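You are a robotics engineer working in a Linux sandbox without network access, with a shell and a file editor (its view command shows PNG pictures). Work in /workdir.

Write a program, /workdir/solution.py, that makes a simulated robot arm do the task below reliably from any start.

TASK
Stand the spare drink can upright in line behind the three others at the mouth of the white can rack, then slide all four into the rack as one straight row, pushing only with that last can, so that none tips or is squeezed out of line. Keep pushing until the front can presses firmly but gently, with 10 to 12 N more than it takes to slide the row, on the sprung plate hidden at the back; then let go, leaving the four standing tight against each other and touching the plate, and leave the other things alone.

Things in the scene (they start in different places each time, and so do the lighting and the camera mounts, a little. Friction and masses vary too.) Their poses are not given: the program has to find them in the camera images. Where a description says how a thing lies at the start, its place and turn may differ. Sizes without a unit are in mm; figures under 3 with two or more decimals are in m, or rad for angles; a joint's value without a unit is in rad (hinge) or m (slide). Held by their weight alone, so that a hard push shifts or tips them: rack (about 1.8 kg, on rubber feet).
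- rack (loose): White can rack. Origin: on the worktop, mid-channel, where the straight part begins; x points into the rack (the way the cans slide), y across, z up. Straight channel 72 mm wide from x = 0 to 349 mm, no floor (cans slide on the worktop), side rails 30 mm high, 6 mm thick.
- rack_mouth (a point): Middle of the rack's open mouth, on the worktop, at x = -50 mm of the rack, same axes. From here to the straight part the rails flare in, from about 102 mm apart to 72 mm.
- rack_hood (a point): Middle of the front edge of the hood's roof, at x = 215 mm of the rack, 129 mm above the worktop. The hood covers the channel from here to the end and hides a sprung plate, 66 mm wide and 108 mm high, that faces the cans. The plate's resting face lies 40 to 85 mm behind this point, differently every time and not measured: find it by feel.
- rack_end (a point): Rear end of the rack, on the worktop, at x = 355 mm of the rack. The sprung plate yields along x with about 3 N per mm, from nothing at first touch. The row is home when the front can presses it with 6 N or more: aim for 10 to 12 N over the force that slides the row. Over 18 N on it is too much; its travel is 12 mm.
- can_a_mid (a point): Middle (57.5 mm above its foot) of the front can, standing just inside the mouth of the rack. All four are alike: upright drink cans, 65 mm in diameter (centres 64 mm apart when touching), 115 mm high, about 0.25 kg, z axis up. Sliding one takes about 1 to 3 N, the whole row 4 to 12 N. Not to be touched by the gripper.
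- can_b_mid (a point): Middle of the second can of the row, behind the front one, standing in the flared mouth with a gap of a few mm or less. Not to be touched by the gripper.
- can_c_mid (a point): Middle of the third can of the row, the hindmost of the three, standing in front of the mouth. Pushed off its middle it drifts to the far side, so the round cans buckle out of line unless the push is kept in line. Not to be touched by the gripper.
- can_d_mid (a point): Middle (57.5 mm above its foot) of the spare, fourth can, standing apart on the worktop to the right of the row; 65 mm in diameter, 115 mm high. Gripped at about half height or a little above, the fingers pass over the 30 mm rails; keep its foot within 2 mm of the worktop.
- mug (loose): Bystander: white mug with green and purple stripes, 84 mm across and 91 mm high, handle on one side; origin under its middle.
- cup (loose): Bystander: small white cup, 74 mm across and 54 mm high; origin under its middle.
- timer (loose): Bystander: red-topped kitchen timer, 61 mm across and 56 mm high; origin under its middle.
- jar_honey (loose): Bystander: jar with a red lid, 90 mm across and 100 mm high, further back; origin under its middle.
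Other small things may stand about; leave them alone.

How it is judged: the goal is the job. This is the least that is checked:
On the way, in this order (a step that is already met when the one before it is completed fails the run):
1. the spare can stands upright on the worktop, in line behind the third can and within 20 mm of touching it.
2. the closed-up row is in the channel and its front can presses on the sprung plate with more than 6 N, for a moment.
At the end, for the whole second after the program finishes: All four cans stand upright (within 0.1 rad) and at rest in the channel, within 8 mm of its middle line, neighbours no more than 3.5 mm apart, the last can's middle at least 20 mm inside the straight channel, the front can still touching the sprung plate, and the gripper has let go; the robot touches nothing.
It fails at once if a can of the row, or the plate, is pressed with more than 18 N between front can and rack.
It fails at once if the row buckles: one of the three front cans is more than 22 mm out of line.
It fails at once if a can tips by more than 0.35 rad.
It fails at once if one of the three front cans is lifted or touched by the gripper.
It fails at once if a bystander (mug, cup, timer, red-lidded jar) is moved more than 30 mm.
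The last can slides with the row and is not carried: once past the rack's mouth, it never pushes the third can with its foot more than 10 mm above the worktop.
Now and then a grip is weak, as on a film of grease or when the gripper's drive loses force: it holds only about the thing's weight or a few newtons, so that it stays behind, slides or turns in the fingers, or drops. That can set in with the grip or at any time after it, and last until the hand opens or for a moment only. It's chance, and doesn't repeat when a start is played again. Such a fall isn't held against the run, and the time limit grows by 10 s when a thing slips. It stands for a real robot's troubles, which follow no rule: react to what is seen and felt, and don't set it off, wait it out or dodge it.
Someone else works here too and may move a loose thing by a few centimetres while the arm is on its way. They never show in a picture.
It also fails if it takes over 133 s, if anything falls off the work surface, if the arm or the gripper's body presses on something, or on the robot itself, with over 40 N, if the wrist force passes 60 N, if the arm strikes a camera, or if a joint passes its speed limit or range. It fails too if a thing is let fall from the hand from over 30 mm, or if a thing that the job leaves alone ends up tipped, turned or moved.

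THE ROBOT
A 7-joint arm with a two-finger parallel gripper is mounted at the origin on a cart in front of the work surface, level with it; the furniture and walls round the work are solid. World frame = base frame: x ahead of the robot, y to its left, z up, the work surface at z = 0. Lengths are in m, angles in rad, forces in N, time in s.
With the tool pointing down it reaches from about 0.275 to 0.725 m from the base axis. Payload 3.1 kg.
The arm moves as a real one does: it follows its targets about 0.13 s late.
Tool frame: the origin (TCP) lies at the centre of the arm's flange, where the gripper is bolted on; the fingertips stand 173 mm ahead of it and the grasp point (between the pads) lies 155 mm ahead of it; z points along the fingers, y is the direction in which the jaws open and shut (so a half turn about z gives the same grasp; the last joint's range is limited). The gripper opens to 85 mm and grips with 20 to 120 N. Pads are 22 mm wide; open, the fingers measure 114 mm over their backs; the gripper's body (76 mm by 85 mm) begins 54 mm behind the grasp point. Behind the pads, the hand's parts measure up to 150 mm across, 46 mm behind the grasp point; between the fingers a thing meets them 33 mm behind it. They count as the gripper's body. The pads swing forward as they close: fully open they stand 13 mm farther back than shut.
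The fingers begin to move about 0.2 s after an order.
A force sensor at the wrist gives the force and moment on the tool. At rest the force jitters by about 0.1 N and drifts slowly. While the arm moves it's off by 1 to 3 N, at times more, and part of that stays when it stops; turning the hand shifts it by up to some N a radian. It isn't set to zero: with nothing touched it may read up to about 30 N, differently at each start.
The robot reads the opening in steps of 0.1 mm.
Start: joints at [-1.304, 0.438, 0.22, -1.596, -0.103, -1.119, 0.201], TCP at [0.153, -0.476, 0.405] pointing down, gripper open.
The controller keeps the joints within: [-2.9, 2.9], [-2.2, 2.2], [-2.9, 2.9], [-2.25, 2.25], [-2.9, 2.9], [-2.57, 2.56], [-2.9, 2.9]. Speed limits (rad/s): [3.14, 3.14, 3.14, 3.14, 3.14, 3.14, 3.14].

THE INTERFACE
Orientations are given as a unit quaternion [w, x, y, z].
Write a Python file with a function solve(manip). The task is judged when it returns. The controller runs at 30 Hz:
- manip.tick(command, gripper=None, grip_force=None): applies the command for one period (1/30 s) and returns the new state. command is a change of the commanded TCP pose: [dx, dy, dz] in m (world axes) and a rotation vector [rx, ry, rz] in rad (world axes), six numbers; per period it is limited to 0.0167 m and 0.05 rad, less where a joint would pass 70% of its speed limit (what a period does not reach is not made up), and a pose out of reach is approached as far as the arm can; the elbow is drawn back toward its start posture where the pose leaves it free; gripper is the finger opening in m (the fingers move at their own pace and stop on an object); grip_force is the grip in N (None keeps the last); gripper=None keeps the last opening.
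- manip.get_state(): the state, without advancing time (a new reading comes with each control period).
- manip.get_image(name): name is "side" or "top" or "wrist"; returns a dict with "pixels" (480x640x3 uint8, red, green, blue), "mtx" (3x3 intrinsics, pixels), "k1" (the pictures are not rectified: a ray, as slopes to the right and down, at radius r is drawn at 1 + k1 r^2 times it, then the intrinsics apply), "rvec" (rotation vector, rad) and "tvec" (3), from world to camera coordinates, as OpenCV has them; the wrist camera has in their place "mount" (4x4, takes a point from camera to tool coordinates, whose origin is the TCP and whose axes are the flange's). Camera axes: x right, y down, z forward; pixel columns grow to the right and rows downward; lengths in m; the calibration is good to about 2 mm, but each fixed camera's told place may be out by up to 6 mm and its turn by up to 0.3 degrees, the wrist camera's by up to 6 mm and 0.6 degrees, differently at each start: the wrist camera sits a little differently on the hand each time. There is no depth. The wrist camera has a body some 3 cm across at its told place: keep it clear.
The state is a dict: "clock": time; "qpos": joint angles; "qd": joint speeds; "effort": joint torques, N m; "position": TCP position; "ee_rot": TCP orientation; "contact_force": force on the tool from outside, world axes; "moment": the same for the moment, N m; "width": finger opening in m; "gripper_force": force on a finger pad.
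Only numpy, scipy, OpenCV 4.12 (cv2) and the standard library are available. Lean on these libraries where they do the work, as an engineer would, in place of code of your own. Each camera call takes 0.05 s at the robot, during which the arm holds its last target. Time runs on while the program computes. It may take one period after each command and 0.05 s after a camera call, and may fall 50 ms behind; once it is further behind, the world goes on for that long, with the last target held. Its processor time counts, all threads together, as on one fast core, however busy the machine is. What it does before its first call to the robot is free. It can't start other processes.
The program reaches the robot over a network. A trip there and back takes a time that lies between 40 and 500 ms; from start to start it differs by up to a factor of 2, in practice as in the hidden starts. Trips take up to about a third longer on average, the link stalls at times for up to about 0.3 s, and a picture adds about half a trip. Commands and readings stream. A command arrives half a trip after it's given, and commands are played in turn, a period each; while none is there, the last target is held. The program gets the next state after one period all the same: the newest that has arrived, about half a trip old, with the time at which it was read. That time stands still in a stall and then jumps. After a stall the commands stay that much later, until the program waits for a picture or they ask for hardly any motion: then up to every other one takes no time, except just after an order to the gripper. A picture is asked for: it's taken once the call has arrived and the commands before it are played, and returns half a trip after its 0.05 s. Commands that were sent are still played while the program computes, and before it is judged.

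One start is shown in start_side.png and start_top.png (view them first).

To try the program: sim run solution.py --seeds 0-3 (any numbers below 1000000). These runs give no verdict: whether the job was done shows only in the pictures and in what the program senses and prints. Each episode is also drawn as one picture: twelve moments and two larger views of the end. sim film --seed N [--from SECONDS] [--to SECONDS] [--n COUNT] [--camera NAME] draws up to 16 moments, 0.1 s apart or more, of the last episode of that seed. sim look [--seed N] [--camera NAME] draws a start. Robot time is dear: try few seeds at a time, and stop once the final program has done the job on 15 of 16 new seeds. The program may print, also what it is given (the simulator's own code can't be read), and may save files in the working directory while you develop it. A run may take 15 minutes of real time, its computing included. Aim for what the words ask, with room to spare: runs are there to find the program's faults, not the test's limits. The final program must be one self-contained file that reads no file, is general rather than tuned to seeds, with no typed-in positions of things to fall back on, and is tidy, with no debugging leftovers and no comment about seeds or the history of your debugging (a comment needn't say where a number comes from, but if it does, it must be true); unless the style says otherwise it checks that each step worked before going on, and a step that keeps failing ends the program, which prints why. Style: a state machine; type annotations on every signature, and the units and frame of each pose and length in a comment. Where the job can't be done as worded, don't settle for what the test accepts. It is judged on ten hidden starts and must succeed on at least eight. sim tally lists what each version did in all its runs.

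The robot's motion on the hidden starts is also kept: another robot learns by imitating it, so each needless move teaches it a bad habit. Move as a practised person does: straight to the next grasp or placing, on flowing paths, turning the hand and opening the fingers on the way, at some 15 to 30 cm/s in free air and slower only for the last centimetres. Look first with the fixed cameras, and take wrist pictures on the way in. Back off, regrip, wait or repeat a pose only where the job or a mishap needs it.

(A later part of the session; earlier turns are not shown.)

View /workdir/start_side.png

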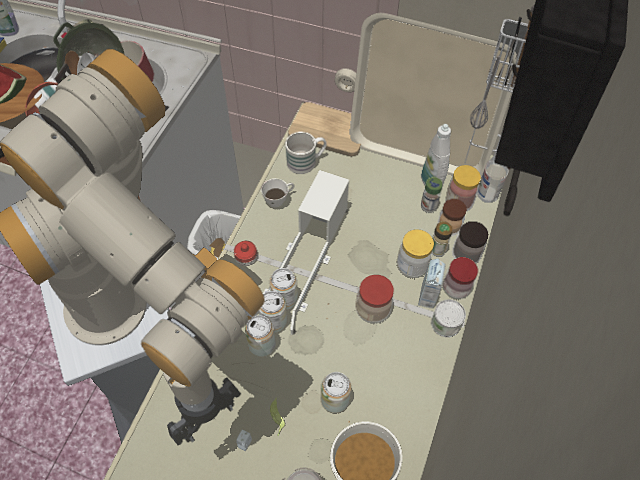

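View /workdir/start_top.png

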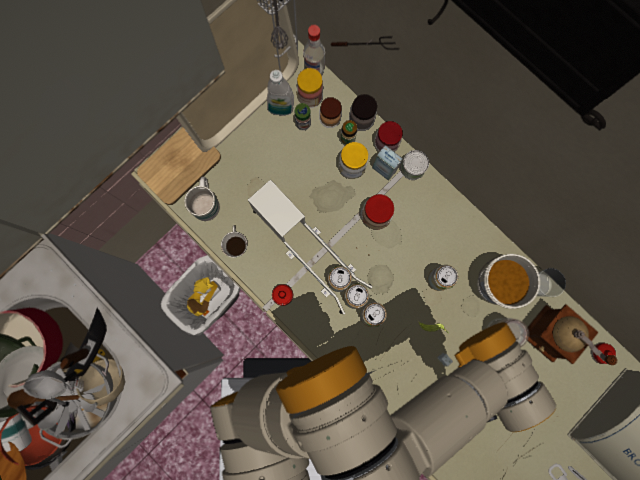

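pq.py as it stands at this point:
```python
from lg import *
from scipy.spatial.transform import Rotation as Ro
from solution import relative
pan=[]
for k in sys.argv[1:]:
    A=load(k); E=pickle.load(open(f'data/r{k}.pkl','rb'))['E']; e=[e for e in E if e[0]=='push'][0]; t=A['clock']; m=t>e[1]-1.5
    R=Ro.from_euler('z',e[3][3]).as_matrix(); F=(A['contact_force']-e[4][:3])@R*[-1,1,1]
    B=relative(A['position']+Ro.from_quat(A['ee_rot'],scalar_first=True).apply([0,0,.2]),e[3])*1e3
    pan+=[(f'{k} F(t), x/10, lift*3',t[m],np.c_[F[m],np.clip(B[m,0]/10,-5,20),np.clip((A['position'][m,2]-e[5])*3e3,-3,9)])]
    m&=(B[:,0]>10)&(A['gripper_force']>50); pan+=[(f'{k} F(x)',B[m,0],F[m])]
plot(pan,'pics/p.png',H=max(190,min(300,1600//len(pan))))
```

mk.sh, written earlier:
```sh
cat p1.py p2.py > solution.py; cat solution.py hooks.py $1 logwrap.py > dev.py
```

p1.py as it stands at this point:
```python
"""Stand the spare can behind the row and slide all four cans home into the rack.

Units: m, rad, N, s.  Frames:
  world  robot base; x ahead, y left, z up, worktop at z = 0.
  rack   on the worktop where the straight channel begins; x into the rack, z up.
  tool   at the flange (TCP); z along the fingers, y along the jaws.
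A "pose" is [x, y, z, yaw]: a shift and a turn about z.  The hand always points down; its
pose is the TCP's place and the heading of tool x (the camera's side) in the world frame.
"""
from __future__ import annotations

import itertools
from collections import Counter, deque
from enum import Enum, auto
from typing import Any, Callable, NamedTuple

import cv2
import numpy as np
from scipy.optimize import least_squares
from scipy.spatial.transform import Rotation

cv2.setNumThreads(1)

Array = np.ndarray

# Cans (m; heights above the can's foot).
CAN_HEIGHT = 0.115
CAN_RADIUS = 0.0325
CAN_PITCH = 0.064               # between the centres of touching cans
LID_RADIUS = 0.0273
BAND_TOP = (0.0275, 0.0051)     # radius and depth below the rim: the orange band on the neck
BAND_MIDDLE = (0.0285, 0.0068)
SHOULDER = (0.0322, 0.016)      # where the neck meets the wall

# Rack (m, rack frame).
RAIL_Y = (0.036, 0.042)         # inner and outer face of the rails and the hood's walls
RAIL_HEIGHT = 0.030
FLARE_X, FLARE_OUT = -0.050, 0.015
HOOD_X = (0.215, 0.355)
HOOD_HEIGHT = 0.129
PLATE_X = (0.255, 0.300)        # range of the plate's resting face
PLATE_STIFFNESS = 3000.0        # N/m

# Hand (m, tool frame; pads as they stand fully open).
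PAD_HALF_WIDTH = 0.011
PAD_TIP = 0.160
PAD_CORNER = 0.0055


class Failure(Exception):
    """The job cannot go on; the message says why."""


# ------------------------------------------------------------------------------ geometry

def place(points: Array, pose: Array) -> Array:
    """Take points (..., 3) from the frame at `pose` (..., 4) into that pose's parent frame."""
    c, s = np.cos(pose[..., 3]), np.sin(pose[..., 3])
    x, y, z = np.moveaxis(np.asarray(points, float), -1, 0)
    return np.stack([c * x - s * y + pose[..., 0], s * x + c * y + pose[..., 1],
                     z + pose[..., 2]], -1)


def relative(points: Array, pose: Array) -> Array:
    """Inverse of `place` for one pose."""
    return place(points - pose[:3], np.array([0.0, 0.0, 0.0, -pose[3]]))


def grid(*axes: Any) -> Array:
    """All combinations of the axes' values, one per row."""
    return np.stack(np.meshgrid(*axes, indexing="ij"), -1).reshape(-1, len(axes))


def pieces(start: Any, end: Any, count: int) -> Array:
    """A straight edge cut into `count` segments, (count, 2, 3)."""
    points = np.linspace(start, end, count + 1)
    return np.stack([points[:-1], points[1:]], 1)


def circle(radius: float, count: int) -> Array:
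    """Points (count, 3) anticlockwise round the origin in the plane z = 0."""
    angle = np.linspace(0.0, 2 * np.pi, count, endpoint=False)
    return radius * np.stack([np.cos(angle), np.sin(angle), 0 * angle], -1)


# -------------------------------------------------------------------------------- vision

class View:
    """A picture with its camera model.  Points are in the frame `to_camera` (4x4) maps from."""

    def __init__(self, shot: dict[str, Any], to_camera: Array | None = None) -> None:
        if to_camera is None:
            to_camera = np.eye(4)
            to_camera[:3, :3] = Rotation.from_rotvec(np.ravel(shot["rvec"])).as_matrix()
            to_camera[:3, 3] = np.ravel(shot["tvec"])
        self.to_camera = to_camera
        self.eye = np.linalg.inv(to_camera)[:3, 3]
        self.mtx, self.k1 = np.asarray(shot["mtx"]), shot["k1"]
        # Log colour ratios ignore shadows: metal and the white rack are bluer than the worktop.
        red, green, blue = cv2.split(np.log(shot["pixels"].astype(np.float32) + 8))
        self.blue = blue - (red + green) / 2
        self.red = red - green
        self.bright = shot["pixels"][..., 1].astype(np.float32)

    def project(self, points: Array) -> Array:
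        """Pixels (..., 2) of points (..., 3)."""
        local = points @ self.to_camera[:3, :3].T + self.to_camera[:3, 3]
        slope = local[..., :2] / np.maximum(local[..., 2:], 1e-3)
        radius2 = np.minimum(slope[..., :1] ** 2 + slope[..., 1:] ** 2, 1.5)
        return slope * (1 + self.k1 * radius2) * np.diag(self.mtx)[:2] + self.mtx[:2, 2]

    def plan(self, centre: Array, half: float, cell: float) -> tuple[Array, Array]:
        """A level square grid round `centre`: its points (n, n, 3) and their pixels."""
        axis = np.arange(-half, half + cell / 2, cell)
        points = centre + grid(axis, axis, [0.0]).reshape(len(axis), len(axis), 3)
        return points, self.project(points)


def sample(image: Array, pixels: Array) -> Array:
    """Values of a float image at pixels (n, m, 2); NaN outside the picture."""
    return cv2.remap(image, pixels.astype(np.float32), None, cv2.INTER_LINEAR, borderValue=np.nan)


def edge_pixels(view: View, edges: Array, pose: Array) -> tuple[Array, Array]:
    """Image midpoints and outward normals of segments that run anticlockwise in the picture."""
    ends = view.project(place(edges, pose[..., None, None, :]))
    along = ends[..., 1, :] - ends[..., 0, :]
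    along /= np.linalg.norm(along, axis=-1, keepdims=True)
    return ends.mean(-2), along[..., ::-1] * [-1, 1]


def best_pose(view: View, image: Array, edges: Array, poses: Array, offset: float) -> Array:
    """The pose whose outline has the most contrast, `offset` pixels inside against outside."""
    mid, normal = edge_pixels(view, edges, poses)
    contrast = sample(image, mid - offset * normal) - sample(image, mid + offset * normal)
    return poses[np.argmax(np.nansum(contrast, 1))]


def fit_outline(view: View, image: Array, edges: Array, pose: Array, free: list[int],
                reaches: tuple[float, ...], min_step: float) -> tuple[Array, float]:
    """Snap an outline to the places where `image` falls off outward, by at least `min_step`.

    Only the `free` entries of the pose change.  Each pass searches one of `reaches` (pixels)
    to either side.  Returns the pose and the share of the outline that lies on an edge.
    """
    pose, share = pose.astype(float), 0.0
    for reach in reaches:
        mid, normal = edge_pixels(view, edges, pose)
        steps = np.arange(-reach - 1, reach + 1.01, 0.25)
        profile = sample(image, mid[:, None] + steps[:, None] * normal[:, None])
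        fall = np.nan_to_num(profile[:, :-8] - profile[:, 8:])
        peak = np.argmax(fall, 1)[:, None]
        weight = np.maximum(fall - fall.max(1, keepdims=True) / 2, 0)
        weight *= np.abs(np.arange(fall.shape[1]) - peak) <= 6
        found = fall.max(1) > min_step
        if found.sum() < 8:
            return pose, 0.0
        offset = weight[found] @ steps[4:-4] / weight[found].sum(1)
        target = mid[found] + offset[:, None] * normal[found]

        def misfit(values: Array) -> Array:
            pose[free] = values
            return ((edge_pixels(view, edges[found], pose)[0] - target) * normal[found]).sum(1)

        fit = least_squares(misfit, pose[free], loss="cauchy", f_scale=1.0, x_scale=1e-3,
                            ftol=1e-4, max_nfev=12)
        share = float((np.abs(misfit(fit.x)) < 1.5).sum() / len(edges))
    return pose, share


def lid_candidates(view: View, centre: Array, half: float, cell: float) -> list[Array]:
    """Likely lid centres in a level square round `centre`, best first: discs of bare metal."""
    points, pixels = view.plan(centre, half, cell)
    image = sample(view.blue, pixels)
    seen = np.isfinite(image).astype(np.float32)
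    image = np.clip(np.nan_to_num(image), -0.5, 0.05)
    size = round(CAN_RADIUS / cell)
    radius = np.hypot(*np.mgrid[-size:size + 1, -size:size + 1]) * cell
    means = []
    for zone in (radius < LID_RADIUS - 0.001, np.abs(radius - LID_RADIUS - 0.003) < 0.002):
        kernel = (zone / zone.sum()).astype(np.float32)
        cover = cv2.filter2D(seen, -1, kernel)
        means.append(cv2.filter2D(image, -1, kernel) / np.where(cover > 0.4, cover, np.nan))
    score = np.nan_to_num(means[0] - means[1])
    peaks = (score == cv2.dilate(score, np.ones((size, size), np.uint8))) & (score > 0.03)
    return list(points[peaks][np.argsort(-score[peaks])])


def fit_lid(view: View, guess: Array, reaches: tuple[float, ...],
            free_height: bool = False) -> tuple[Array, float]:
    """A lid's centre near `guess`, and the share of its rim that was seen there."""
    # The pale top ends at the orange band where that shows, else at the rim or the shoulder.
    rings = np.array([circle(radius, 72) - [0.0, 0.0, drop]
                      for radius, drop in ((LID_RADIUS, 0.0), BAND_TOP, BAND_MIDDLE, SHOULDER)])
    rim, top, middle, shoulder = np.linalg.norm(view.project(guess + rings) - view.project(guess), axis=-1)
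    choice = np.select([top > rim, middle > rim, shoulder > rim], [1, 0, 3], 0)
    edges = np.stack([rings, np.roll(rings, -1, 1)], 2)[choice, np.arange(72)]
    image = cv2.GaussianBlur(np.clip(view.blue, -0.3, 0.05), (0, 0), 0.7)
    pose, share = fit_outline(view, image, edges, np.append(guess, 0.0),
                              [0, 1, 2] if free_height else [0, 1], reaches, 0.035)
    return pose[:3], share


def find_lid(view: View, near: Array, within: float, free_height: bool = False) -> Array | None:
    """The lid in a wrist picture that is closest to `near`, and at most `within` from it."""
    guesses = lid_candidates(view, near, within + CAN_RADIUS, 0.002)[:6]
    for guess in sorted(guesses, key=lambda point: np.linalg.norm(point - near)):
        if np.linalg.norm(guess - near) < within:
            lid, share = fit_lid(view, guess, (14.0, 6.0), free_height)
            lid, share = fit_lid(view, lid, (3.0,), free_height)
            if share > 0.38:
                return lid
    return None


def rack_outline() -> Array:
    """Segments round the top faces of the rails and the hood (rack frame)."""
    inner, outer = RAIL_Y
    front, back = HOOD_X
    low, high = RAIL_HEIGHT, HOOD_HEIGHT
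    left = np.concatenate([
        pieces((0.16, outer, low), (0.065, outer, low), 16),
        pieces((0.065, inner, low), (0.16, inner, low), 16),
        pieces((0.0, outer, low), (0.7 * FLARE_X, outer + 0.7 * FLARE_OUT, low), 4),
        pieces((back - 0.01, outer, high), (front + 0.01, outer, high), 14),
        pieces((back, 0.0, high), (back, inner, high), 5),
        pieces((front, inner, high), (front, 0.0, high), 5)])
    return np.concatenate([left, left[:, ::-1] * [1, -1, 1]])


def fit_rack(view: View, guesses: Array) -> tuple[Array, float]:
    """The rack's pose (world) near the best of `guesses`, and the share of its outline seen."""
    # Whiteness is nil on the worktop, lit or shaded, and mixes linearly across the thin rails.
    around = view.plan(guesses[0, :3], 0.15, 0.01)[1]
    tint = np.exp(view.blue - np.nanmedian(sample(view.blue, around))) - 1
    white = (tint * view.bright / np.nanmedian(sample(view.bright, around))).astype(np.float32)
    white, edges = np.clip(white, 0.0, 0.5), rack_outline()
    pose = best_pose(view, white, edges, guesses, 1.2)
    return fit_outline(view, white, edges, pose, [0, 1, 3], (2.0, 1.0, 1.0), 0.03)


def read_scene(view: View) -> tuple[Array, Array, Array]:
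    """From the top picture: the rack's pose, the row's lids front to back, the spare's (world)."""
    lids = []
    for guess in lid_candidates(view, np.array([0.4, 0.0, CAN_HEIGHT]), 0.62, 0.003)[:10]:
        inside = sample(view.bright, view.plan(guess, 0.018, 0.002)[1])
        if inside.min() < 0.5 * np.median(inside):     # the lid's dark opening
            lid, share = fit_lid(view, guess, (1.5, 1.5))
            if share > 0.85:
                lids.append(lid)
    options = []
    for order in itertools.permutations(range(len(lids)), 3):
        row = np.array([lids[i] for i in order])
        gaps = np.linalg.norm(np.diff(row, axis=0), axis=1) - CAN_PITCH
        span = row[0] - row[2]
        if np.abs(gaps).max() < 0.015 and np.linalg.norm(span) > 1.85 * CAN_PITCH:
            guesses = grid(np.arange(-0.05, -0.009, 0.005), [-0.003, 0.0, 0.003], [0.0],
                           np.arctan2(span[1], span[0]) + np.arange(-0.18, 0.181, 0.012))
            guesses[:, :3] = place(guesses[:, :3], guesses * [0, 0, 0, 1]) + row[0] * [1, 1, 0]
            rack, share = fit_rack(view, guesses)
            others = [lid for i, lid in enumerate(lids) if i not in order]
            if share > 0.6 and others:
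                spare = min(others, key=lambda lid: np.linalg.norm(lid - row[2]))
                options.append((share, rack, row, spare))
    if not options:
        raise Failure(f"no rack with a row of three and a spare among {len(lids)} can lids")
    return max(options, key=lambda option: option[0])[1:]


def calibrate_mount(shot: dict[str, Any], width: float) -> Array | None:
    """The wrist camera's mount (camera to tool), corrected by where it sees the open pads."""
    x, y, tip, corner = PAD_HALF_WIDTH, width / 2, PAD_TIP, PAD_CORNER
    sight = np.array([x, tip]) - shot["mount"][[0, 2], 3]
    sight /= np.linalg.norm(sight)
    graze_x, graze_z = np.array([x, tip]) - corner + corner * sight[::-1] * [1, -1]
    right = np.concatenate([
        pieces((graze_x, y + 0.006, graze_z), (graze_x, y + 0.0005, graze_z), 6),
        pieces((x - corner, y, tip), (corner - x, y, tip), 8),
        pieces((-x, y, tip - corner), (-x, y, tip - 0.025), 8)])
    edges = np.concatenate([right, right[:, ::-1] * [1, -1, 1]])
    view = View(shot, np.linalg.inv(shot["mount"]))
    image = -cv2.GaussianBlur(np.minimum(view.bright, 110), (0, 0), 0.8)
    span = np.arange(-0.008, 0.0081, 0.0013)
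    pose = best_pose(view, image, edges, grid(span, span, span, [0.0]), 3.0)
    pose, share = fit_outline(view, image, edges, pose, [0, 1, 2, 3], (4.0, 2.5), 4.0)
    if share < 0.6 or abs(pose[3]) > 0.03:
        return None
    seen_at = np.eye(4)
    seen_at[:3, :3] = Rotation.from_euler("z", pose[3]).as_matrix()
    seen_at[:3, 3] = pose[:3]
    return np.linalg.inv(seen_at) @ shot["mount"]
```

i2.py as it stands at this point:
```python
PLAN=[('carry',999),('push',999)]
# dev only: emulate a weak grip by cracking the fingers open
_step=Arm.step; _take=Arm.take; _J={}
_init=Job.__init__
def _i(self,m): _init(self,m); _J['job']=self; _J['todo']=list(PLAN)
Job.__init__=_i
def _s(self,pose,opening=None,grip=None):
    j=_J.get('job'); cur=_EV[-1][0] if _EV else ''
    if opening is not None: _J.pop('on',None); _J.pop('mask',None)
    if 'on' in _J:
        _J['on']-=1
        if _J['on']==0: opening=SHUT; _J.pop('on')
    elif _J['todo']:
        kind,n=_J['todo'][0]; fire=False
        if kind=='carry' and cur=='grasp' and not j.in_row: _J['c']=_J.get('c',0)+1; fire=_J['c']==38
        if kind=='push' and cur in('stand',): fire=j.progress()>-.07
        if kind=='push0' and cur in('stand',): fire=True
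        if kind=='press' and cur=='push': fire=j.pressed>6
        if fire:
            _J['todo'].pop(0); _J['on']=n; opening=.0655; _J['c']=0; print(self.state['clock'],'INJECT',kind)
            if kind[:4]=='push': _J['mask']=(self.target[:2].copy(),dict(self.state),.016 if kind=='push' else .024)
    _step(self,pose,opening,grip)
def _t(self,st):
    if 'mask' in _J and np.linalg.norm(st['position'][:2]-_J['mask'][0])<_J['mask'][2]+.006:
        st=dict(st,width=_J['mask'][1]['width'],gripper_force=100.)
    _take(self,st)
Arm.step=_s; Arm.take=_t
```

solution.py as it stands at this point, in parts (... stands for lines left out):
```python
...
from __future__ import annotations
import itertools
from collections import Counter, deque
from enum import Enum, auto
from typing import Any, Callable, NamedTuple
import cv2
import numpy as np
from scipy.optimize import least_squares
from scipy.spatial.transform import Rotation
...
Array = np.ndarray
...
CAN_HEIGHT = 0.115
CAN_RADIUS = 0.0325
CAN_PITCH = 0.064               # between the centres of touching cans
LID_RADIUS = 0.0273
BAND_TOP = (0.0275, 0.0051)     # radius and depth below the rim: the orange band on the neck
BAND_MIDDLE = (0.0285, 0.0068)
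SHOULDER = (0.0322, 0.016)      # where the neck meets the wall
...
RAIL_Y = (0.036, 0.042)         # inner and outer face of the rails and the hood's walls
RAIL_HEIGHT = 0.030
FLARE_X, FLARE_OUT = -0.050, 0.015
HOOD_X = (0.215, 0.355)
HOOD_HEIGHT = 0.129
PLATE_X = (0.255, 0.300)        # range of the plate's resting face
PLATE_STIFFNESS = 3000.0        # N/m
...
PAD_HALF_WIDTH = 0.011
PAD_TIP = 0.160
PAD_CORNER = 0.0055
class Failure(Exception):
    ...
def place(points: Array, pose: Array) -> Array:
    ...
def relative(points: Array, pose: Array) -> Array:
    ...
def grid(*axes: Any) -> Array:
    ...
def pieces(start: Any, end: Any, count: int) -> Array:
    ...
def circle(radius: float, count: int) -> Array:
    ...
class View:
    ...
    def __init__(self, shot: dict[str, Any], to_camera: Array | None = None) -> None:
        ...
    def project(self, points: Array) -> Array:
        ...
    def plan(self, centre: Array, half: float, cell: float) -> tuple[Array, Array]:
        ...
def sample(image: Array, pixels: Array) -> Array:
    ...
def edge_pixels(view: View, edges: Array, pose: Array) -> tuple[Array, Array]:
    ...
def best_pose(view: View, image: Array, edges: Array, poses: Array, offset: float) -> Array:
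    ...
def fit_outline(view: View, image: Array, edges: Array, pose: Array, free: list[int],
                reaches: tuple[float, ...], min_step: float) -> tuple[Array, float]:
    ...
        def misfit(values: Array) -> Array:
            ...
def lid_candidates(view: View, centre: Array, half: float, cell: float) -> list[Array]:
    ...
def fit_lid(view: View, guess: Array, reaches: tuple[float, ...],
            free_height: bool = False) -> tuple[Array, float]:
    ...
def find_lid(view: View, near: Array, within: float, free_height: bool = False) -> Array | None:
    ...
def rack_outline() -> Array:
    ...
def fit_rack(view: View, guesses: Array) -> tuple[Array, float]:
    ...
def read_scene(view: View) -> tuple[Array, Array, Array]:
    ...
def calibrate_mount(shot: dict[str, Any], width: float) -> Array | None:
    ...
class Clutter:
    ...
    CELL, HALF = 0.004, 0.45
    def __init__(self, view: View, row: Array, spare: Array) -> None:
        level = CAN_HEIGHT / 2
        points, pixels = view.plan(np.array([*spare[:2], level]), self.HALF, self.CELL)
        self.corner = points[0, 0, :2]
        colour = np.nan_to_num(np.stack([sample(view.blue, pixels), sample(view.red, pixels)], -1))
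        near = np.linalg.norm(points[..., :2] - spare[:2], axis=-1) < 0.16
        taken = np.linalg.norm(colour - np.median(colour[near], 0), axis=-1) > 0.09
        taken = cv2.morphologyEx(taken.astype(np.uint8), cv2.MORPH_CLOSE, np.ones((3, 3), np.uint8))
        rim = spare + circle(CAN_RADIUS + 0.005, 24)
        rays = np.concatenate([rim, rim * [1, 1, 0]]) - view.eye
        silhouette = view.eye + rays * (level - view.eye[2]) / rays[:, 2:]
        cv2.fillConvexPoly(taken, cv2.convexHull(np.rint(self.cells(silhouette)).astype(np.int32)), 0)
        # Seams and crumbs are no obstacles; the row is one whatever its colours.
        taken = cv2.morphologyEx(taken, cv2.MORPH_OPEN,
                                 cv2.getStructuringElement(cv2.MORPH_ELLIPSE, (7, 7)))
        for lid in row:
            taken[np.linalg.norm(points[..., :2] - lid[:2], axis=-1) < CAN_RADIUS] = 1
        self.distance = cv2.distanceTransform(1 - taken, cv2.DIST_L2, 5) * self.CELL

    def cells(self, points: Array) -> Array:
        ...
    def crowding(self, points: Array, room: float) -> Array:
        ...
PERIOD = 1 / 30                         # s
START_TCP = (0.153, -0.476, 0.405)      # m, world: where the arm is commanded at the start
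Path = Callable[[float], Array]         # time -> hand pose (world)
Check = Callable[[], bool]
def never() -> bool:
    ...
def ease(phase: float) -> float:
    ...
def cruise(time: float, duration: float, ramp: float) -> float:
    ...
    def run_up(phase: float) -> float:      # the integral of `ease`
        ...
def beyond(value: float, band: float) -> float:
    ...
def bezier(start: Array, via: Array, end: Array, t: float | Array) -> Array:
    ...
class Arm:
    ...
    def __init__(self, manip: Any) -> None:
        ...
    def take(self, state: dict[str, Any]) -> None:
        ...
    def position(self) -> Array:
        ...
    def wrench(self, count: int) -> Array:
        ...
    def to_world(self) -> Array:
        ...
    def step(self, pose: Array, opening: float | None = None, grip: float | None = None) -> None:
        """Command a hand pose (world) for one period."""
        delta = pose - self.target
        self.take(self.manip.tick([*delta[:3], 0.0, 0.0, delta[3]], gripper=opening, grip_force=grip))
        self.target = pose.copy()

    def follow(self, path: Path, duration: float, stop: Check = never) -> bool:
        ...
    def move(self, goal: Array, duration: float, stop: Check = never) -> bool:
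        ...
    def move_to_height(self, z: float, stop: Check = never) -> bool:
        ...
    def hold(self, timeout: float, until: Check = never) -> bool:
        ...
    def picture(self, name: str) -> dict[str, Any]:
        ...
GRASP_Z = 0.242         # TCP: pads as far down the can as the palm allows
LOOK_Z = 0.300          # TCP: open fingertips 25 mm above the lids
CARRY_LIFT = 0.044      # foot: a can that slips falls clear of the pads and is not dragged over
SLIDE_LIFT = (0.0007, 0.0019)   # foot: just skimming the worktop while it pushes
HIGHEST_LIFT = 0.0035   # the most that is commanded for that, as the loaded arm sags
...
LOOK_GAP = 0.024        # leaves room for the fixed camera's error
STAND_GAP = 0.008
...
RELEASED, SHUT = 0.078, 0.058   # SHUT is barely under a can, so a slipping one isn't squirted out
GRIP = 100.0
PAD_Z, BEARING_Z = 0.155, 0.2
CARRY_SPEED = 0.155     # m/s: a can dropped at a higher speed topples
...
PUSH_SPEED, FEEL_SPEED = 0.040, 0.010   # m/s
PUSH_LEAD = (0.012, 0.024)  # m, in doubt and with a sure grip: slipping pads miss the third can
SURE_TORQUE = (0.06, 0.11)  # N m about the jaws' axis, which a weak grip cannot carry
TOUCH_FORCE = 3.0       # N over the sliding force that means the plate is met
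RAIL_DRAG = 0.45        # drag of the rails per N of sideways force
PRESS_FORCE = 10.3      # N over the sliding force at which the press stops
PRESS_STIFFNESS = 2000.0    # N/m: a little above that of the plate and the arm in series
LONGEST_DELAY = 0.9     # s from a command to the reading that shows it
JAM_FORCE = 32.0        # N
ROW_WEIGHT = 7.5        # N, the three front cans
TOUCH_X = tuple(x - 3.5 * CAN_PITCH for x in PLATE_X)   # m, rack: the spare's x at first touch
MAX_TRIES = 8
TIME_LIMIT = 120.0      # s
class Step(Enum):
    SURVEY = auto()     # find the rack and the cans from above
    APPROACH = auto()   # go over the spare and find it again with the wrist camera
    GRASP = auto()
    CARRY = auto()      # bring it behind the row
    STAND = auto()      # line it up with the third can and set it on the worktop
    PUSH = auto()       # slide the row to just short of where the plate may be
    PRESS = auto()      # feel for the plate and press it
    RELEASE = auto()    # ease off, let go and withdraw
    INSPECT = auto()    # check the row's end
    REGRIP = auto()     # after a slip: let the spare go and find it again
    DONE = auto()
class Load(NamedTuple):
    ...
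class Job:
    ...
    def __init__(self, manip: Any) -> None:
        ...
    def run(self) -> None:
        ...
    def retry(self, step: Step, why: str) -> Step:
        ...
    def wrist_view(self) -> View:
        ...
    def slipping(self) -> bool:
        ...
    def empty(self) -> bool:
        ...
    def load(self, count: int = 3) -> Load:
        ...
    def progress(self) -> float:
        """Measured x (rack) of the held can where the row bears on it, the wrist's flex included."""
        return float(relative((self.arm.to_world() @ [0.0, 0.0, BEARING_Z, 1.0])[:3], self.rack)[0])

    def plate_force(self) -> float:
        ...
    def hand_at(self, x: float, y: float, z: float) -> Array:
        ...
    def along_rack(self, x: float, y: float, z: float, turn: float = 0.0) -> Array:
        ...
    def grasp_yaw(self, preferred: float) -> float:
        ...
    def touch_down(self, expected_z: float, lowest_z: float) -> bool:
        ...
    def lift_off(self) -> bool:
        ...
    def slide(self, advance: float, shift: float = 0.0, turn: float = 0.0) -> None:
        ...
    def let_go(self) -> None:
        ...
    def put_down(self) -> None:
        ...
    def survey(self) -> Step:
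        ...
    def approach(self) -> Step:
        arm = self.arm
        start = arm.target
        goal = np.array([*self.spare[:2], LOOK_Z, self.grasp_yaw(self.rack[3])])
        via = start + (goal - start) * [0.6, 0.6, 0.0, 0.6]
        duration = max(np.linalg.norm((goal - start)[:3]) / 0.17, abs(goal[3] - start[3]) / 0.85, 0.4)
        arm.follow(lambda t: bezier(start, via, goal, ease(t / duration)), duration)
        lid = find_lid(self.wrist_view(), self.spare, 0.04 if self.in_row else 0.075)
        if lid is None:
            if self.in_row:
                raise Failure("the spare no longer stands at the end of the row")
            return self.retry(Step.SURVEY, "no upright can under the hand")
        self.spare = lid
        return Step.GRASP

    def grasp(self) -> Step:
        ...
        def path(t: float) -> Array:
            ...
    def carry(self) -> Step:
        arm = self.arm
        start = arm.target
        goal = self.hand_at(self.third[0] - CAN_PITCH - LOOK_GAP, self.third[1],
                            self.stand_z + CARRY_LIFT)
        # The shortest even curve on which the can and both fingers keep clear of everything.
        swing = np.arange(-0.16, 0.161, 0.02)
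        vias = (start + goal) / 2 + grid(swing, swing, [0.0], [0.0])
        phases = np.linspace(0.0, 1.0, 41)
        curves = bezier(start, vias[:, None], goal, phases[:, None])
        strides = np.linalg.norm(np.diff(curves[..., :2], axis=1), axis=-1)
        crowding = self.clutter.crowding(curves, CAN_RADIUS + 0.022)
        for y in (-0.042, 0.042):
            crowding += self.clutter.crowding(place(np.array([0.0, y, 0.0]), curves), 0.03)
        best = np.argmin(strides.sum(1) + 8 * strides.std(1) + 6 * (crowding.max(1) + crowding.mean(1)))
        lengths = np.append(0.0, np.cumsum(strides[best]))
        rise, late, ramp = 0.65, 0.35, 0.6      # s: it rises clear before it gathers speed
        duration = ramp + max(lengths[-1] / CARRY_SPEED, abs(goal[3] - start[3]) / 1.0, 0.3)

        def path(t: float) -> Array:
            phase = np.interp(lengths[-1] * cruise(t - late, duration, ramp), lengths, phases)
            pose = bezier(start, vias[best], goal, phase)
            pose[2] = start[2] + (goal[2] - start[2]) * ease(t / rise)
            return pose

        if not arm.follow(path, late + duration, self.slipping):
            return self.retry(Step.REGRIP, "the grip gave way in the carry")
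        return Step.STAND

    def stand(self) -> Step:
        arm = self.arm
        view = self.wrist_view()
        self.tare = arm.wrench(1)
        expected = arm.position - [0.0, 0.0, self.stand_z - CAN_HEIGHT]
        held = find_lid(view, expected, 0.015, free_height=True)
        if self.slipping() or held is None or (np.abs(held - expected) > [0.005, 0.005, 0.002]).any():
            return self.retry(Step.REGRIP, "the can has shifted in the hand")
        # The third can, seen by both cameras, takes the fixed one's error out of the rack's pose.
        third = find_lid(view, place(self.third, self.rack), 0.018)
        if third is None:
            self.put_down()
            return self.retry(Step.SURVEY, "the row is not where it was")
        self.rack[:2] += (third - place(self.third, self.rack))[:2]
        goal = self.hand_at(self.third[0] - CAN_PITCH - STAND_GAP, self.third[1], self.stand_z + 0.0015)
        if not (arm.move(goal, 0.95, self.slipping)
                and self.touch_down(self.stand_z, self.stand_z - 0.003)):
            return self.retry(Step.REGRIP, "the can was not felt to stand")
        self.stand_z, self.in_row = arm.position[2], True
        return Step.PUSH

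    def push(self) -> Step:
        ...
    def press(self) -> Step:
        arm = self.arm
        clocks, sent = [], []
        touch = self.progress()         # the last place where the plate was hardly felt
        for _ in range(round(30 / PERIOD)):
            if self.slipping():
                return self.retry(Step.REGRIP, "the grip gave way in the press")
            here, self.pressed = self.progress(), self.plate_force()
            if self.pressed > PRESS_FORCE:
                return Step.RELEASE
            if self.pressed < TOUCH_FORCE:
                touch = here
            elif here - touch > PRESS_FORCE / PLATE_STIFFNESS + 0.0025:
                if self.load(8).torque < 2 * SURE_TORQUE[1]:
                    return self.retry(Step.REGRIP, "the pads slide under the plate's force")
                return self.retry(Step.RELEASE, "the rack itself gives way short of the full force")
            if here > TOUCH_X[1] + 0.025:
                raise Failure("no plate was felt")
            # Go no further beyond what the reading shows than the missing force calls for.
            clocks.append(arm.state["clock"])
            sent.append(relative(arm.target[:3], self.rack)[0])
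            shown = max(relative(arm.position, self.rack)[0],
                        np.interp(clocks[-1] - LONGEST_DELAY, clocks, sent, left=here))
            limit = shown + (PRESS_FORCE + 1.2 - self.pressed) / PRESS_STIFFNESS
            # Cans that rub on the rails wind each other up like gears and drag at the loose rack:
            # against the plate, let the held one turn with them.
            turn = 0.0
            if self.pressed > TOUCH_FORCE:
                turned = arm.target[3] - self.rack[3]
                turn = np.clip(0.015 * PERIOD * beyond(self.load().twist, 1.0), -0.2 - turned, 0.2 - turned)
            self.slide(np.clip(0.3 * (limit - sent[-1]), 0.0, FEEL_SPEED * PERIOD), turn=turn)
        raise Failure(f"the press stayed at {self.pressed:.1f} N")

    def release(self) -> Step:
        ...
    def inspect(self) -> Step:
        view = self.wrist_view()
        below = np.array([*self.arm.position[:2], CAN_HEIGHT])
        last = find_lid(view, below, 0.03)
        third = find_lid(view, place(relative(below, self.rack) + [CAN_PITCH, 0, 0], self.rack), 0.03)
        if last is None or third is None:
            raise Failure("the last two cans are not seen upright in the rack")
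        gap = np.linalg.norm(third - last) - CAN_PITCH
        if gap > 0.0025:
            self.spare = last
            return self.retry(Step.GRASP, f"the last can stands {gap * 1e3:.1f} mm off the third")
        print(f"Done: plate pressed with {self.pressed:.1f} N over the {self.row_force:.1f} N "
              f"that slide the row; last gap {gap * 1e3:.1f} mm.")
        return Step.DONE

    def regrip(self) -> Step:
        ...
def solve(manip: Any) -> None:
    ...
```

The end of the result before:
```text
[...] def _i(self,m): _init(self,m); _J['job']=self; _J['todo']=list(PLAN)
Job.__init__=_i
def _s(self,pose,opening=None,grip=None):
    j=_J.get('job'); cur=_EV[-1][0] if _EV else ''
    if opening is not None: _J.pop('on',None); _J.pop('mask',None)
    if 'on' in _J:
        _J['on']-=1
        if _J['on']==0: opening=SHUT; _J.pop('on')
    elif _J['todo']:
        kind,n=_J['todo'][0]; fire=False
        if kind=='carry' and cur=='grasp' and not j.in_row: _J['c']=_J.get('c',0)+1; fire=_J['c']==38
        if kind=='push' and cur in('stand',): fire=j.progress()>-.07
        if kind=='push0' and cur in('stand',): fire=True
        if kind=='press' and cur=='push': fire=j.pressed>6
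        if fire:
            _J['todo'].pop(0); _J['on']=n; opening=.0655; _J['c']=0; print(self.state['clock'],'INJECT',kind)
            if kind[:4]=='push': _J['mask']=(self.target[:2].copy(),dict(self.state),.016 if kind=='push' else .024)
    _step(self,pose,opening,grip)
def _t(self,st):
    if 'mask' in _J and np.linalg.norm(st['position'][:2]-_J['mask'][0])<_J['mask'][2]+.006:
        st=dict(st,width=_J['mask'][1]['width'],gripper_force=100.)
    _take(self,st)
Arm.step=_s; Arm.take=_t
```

```bash
cd /workdir && sed -n 315,380p p2.py; awk 'length>100{print FILENAME": "FNR": "length}' p1.py p2.py; sim tally | tail -20
```

```text

        The arm is stiff, so the command leads the reading by 1 mm at most, and by a quarter
        of that below `expected_z`.
        """
        arm = self.arm
        for _ in range(round(15 / PERIOD)):
            if arm.wrench(2)[2] - self.tare[2] > 3.0:
                return True
            if arm.position[2] < lowest_z or self.empty():
                break
            limit = np.clip(expected_z, arm.position[2] - 0.001, arm.position[2] - 0.00025)
            arm.step(arm.target - [0.0, 0.0, np.clip(arm.target[2] - limit, 0.0, 0.004 * PERIOD), 0.0])
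        return False

    def lift_off(self) -> bool:
        """Take the can's weight off the worktop, where its foot would dig in; says whether it did."""
        arm = self.arm
        x, y, _ = relative(arm.target[:3], self.rack)
        arm.move(self.hand_at(x, y, self.stand_z + SLIDE_LIFT[0]), 0.1)
        top = self.hand_at(x, y, self.stand_z + HIGHEST_LIFT)
        start, duration = arm.target, 2.5
        arm.follow(lambda t: start + (top - start) * t / duration, duration,
                   lambda: self.load(2).up < 4.0 or self.slipping())
        return not self.slipping() and self.load(2).up < 12.0

    def slide(self, advance: float, shift: float = 0.0, turn: float = 0.0) -> None:
        """One period of pushing: go on and left by so much (m, rack) and turn the can (rad)."""
        arm, load = self.arm, self.load()
        lift = arm.target[2] - self.stand_z
        if load.thrust > 1.5:
            # Rise while friction presses the third can down, which would add to its drag.
            headroom = self.stand_z + SLIDE_LIFT[1] - arm.position[2]
            rate = min(0.00012 * np.clip(load.up, -2.0, 6.0), 0.8 * headroom)
            lift = np.clip(lift + rate * PERIOD, SLIDE_LIFT[0], HIGHEST_LIFT)
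            self.sliding.append((self.progress(), load))
        arm.step(arm.target + self.along_rack(advance, shift, self.stand_z + lift - arm.target[2], turn))

    def let_go(self) -> None:
        """Open the fingers just wide enough to clear the can."""
        arm = self.arm
        arm.step(arm.target, RELEASED)
        if not arm.hold(3.0, lambda: arm.state["width"] > RELEASED - 0.006):
            raise Failure("the fingers do not open")

    def put_down(self) -> None:
        """Let go of the can where the hand is, having lowered it as far as it hangs."""
        arm = self.arm
        if arm.target[2] > self.stand_z + 0.005 and not self.empty():
            view = self.wrist_view()
            self.tare = arm.wrench(1)
            # TCP heights between which the foot meets the worktop, the can having slid down.
            highest, lowest = self.stand_z + 0.033, self.stand_z - 0.001
            for slid in (0.0, 0.010, 0.020):
                near = arm.position - [0.0, 0.0, self.stand_z - CAN_HEIGHT + slid]
                lid = find_lid(view, near, 0.015, free_height=True)
                if lid is not None:
                    floor = arm.position[2] - (lid[2] - CAN_HEIGHT)
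                    highest, lowest = max(floor, lowest) + 0.005, max(floor - 0.003, lowest)
                    break
            if not self.empty() and (arm.target[2] < highest or arm.move_to_height(highest, self.empty)):
                self.touch_down(lowest, lowest + 0.0003)
        self.let_go()

    # ---- steps

    def survey(self) -> Step:
p1.py: 195: 107
p2.py: 19: 102
p2.py: 112: 102
p2.py: 274: 101
p2.py: 326: 103
p2.py: 330: 102
p2.py: 350: 105
p2.py: 374: 105
p2.py: 399: 102
p2.py: 444: 104
p2.py: 465: 102
p2.py: 473: 104
p2.py: 534: 108
p2.py: 561: 102
versions 1-3: 10 runs
version 4, dev.py: 1 runs, on seeds 0; peak wrist force 24 N, highest fall 0 mm, largest shift of a thing to be left alone 0 mm
version 5, dev.py: 1 runs, on seeds 0; peak wrist force 21 N, highest fall 0 mm, largest shift of a thing to be left alone 0 mm
version 6, dev.py: 3 runs, on seeds 0-2; peak wrist force 22 N, highest fall 0 mm, largest shift of a thing to be left alone 0 mm
version 7, dev.py: 4 runs, on seeds 1-4; peak wrist force 26 N, highest fall 0 mm, largest shift of a thing to be left alone 0 mm
version 8, dev.py: 3 runs, on seeds 0-2; peak wrist force 28 N, highest fall 0 mm, largest shift of a thing to be left alone 0 mm
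version 9, dev.py: 2 runs, on seeds 1-2; peak wrist force 21 N, highest fall 0 mm, largest shift of a thing to be left alone 0 mm
version 10, dev.py: 6 runs, on seeds 5-10; peak wrist force 30 N, highest fall 0 mm, largest shift of a thing to be left alone 0 mm
version 11, dev.py: 3 runs, on seeds 5,9-10; peak wrist force 22 N, highest fall 1 mm, largest shift of a thing to be left alone 0 mm
version 12, dev.py: 1 runs, on seeds 11; peak wrist force 10 N, highest fall 34 mm, largest shift of a thing to be left alone 77 mm
version 13, dev.py: 1 runs, on seeds 12; peak wrist force 23 N, highest fall 33 mm, largest shift of a thing to be left alone 0 mm
version 14, dev.py: 1 runs, on seeds 13; peak wrist force 37 N, highest fall 0 mm, largest shift of a thing to be left alone 0 mm
version 15, dev.py: 3 runs, on seeds 11,14-15; peak wrist force 60 N, highest fall 25 mm, largest shift of a thing to be left alone 0 mm
The program as it stands hasn't run.
```

```bash
cd /workdir && python3 - <<'E'
def rep(f,pairs):
    s=open(f).read()
    for a,b in pairs:
        assert s.count(a)==1,a
        s=s.replace(a,b)
    open(f,'w').write(s)
rep('p1.py',[("""    rim, top, middle, shoulder = np.linalg.norm(view.project(guess + rings) - view.project(guess), axis=-1)
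""","""    spread = view.project(guess + rings) - view.project(guess)
    rim, top, middle, shoulder = np.linalg.norm(spread, axis=-1)
""")])
rep('p2.py',[
("""        cv2.fillConvexPoly(taken, cv2.convexHull(np.rint(self.cells(silhouette)).astype(np.int32)), 0)
""","""        hull = cv2.convexHull(np.rint(self.cells(silhouette)).astype(np.int32))
        cv2.fillConvexPoly(taken, hull, 0)
"""),
("""        self.take(self.manip.tick([*delta[:3], 0.0, 0.0, delta[3]], gripper=opening, grip_force=grip))
""","""        command = [*delta[:3], 0.0, 0.0, delta[3]]
        self.take(self.manip.tick(command, gripper=opening, grip_force=grip))
"""),
('"""Measured x (rack) of the held can where the row bears on it, the wrist\'s flex included."""\n        return float(relative((self.arm.to_world() @ [0.0, 0.0, BEARING_Z, 1.0])[:3], self.rack)[0])',
 '"""Measured x (rack) of the held can where the row bears on it, wrist flex included."""\n        bearing = self.arm.to_world() @ [0.0, 0.0, BEARING_Z, 1.0]\n        return float(relative(bearing[:3], self.rack)[0])'),
("""            arm.step(arm.target - [0.0, 0.0, np.clip(arm.target[2] - limit, 0.0, 0.004 * PERIOD), 0.0])
""","""            down = np.clip(arm.target[2] - limit, 0.0, 0.004 * PERIOD)
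            arm.step(arm.target - [0.0, 0.0, down, 0.0])
"""),
("Take the can's weight off the worktop, where its foot would dig in; says whether it did.","Take the can's weight off the worktop, where its foot would dig in; False on a slip."),
("""        arm.step(arm.target + self.along_rack(advance, shift, self.stand_z + lift - arm.target[2], turn))
""","""        rise = self.stand_z + lift - arm.target[2]
        arm.step(arm.target + self.along_rack(advance, shift, rise, turn))
"""),
("""            view = self.wrist_view()
            self.tare = arm.wrench(1)
            # TCP""","""            arm.hold(0.3)       # the arm comes to rest
            view = self.wrist_view()
            self.tare = arm.wrench(1)
            # TCP"""),
("""            if not self.empty() and (arm.target[2] < highest or arm.move_to_height(highest, self.empty)):
                self.touch_down(lowest, lowest + 0.0003)
""","""            if not self.empty() and arm.target[2] > highest:
                arm.move_to_height(highest, self.empty)
            self.touch_down(lowest, lowest + 0.0003)
"""),
("""        duration = max(np.linalg.norm((goal - start)[:3]) / 0.17, abs(goal[3] - start[3]) / 0.85, 0.4)
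""","""        way = goal - start
        duration = max(np.linalg.norm(way[:3]) / 0.17, abs(way[3]) / 0.85, 0.4)
"""),
("""        best = np.argmin(strides.sum(1) + 8 * strides.std(1) + 6 * (crowding.max(1) + crowding.mean(1)))
""","""        cost = strides.sum(1) + 8 * strides.std(1) + 6 * (crowding.max(1) + crowding.mean(1))
        best = np.argmin(cost)
"""),
("""        if self.slipping() or held is None or (np.abs(held - expected) > [0.005, 0.005, 0.002]).any():
""","""        if self.slipping() or held is None or any(np.abs(held - expected) > [0.005, 0.005, 0.002]):
"""),
("""        goal = self.hand_at(self.third[0] - CAN_PITCH - STAND_GAP, self.third[1], self.stand_z + 0.0015)
""","""        goal = self.hand_at(self.third[0] - CAN_PITCH - STAND_GAP, self.third[1],
                            self.stand_z + 0.0015)
"""),
("""                turn = np.clip(0.015 * PERIOD * beyond(self.load().twist, 1.0), -0.2 - turned, 0.2 - turned)
""","""                turn = np.clip(0.015 * PERIOD * beyond(self.load().twist, 1.0),
                               -0.2 - turned, 0.2 - turned)
"""),
("""        third = find_lid(view, place(relative(below, self.rack) + [CAN_PITCH, 0, 0], self.rack), 0.03)
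""","""        third = find_lid(view, below + self.along_rack(CAN_PITCH, 0.0, 0.0)[:3], 0.03)
"""),
])
E
awk 'length>100{print FILENAME": "FNR": "length}' p1.py p2.py
echo "PLAN=[('carry',999),('push',999)]" | cat - inj.py > i2.py; sh mk.sh i2.py; sim run dev.py --seeds 11 2>&1 | cut -c1-220 | tail -40
```

```text
seed 11: ran (47.28 s, 0.33 s of it while the program computed)
  peaks (forces smoothed over 0.04 s; joint_speed as a share of its limit): {'wrist_N': 25.66, 'joint_speed': 0.29}
  printed:
      0.0 survey rack [ 414.5 -289.9    0.    36.3] c [-104.5   -1.9] d [ -45.2 -168.7] r 0.658
      0.3 approach off [8.  1.6] yaw 0.00 cal True err [-0.2 -0.2  0.4]
      3.2 grasp w 62.0 z 242.87
    6.1667 INJECT carry
    6.6 s: the grip gave way in the carry; going on with REGRIP
      6.6 regrip 
      8.1 approach off [-113.1  -18.6] yaw 0.00 cal True err [-1.7 -0.1  1.1]
      9.0 grasp w 61.9 z 243.09
     12.4 stand off [6.9 0.6] z 243.09
    19.15 INJECT push
    20.1 s: the grip gave way in the push; going on with REGRIP
     14.7 push max 7.0 at -142 sup -0.5 med [6.3 1.  1.1]
     20.1 regrip 
     21.8 approach off [-100.2  133.4] yaw 0.00 cal True err [-0.2  0.  -0.1]
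     22.7 grasp w 61.9 z 243.04
     24.4 push max 12.7 at -20 sup 8.2 med [6.4 1.1 1.2]
     29.6 press x [ 77.1  -0.2 245. ] row 5.3 load [23.5  1.4 10.3  1.3  0.8] turn 0.02
    Done: plate pressed with 10.5 N over the 5.3 N that slide the row; last gap 0.2 mm.
    log 31
seed 11 drawn, picture: /workdir/pics/film_40_11.png
1 run
```

View /workdir/pics/film_40_11.png

```bash
cd /workdir && python3 pq.py 31; python3 chk.py 31
```

View /workdir/pics/p.png

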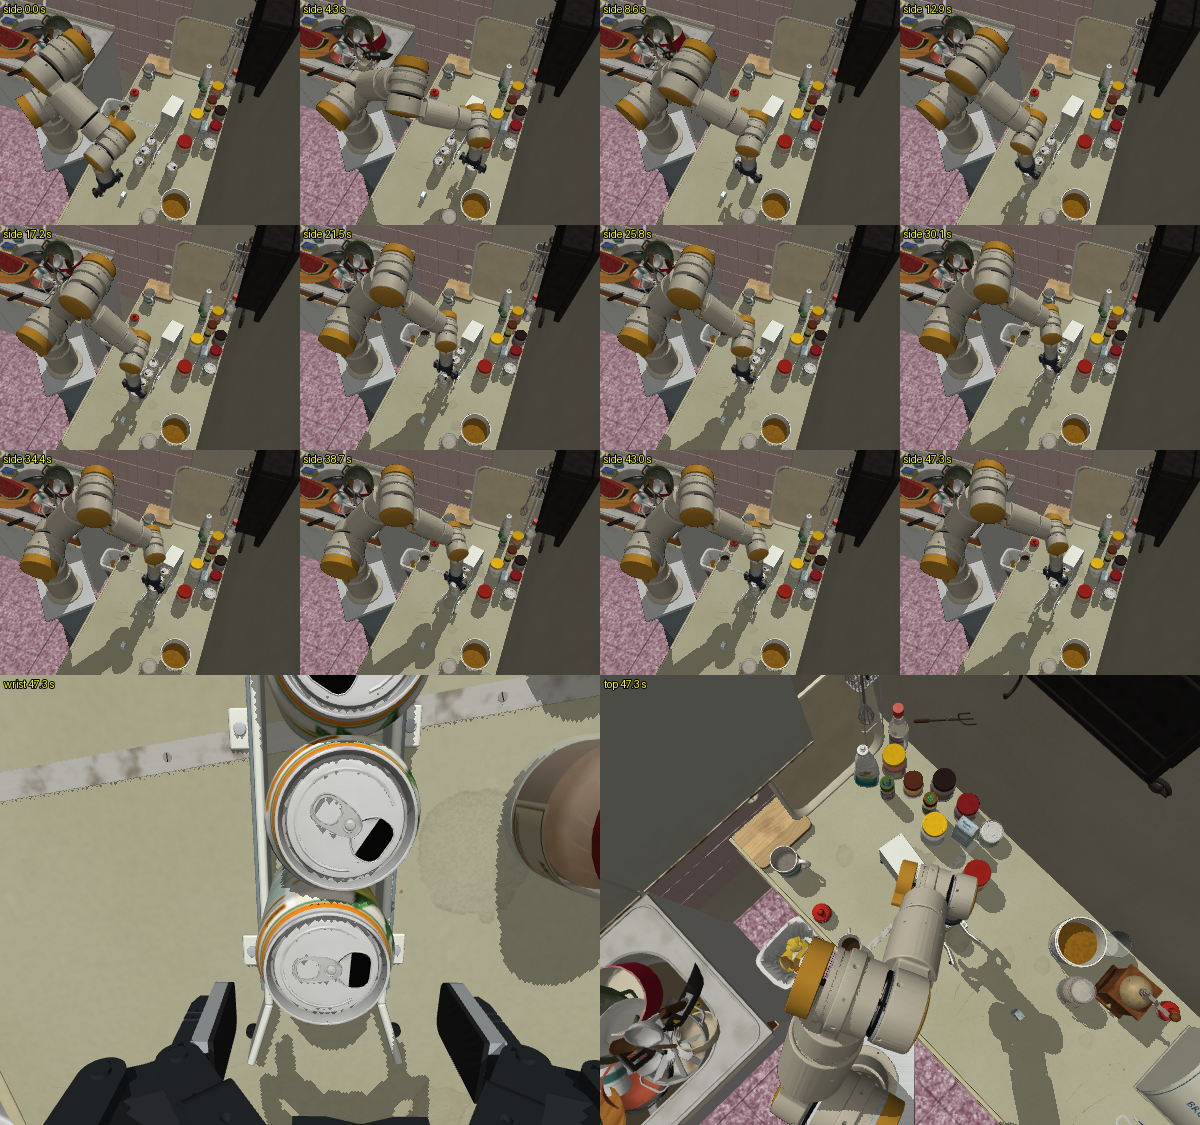

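```text
31 hood end shift [-0.4 -0. ] yaw mrad 0 share 0.41 | flare y [-1.8] 0.96 [72.9  3.2] [136.8  -3.4] None
```

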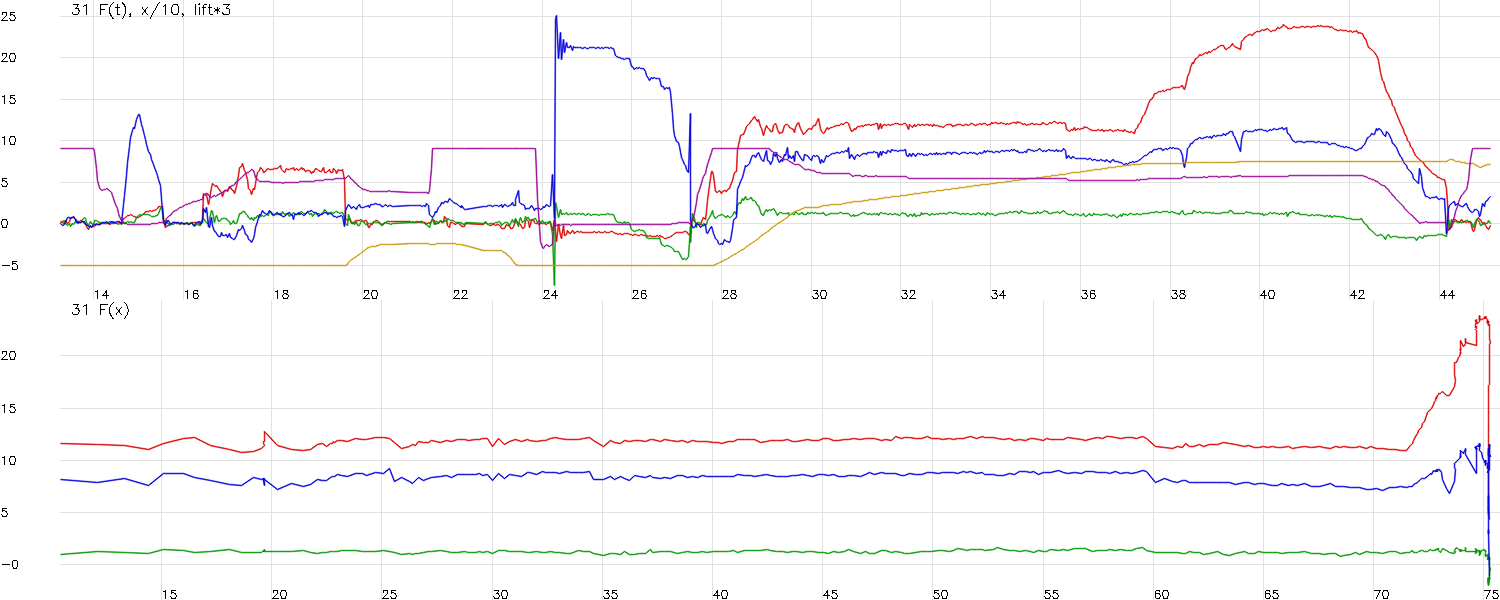

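```bash
cd /workdir && python3 - <<'E'
s=open('p2.py').read()
a="""                   lambda: self.load(2).up < 4.0 or self.slipping())
        return not self.slipping() and self.load(2).up < 12.0
"""
b="""                   lambda: self.load(2).up < 4.0 or self.slipping())
        if arm.target[2] > self.stand_z + SLIDE_LIFT[1] + 0.0005:   # the joints stuck at first
            arm.move(self.hand_at(x, y, self.stand_z + SLIDE_LIFT[1]), 0.4)
        return not self.slipping() and self.load(2).up < 12.0
"""
assert a in s
open('p2.py','w').write(s.replace(a,b))
E
sh mk.sh; sim run dev.py --seeds 16-19 2>&1 | cut -c1-200 | tail -70
```

```text
seed 16: ran (43.66 s, 0.47 s of it while the program computed)
  peaks (forces smoothed over 0.04 s; joint_speed as a share of its limit): {'wrist_N': 24.61, 'joint_speed': 0.27}; upsets: ['can_d was moved 20 mm at 2.4 s']
  printed:
      0.0 survey rack [ 449.3 -164.2    0.    48.7] c [-104.8    1.5] d [-128.  -122.4] r 0.570
      0.4 approach off [22.5  1.8] yaw 0.00 cal True err [-0.1 -0.1  0. ]
      3.9 grasp w 62.3 z 242.91
    6.0 s: the grip gave way in the carry; going on with REGRIP
      6.0 regrip 
      7.2 grasp w 61.9 z 242.46
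    11.2 s: the can has shifted in the hand; going on with REGRIP
     10.5 stand off [0. 0.] z 242.46
     11.2 regrip 
     16.5 grasp w 61.9 z 242.41
     19.0 stand off [2.  4.3] z 242.44
     21.9 push max 9.1 at 7 sup 5.3 med [ 7.8  3.5 -0. ]
     30.4 press x [ 40.5   0.1 244.4] row 5.3 load [17.9 -0.2  3.  -0.6  0.6] turn -0.00
    Done: plate pressed with 10.3 N over the 5.3 N that slide the row; last gap 1.1 mm.
    log 35
seed 17: ran (37.24 s, 0.43 s of it while the program computed)
  peaks (forces smoothed over 0.04 s; joint_speed as a share of its limit): {'wrist_N': 19.26, 'joint_speed': 0.33}
  printed:
      0.0 survey rack [ 385.4 -271.6    0.    42.4] c [-105.9    2. ] d [-133.4 -162.1] r 0.623
      0.4 approach off [ 6.6 -2.8] yaw 0.00 cal True err [-0.  -0.1  0. ]
      3.9 grasp w 62.4 z 242.92
      8.0 stand off [ 5.1 -3.7] z 242.99
     11.0 push max 14.0 at -71 sup 5.5 med [ 7.1  3.1 -1.8]
     19.0 press x [ 51.1   2.  244.8] row 5.4 load [18.2 -2.1  2.1 -0.5  0.9] turn -0.03
    Done: plate pressed with 10.3 N over the 5.4 N that slide the row; last gap 0.8 mm.
    log 33
seed 18: ran (37.14 s, 0.47 s of it while the program computed)
  peaks (forces smoothed over 0.04 s; joint_speed as a share of its limit): {'wrist_N': 16.67, 'joint_speed': 0.22}; upsets: ['can_d was moved 35 mm at 3.1 s']
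  printed:
      0.0 survey rack [ 415.7 -279.7    0.    37.2] c [-102.6    0.5] d [  66.8 -178.2] r 0.691
      0.4 approach off [28.7 10.8] yaw 0.00 cal True err [-0.2 -0.1  0.1]
      4.3 grasp w 62.0 z 242.71
      9.7 stand off [-3.7 -8. ] z 242.73
     12.5 push max 6.3 at -6 sup 1.1 med [ 5.3  1.1 -0.3]
     19.2 press x [ 78.2   1.1 244.5] row 4.1 load [16.1 -1.   2.  -1.3  0.7] turn -0.04
    Done: plate pressed with 10.4 N over the 4.1 N that slide the row; last gap 1.9 mm.
    log 32
seed 19: ran (37.52 s, 0.57 s of it while the program computed)
  peaks (forces smoothed over 0.04 s; joint_speed as a share of its limit): {'wrist_N': 28.08, 'joint_speed': 0.28}
  printed:
      0.0 survey rack [ 381.8 -268.4    0.    37. ] c [-103.7   -0.6] d [ -32.1 -123.2] r 0.578
      0.2 approach off [-4.  -7.5] yaw 0.00 cal True err [-0.1 -0.3  0.2]
      3.4 grasp w 62.2 z 242.84
      7.5 stand off [-5.2 -6.9] z 242.88
      9.9 push max 7.6 at -126 sup 1.9 med [6.3 1.1 0.8]
    30.2 s: the rack itself gives way short of the full force; going on with RELEASE
     16.1 press x [ 77.5   0.8 243.7] row 6.1 load [20.2 -1.5  4.5  2.4  0.8] turn 0.18
    Done: plate pressed with 10.2 N over the 6.1 N that slide the row; last gap -0.5 mm.
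    log 34
seed 16 drawn, picture: /workdir/pics/film_44_16.png
seed 17 drawn, picture: /workdir/pics/film_44_17.png
seed 18 drawn, picture: /workdir/pics/film_44_18.png
seed 19 drawn, picture: /workdir/pics/film_44_19.png
4 run
```

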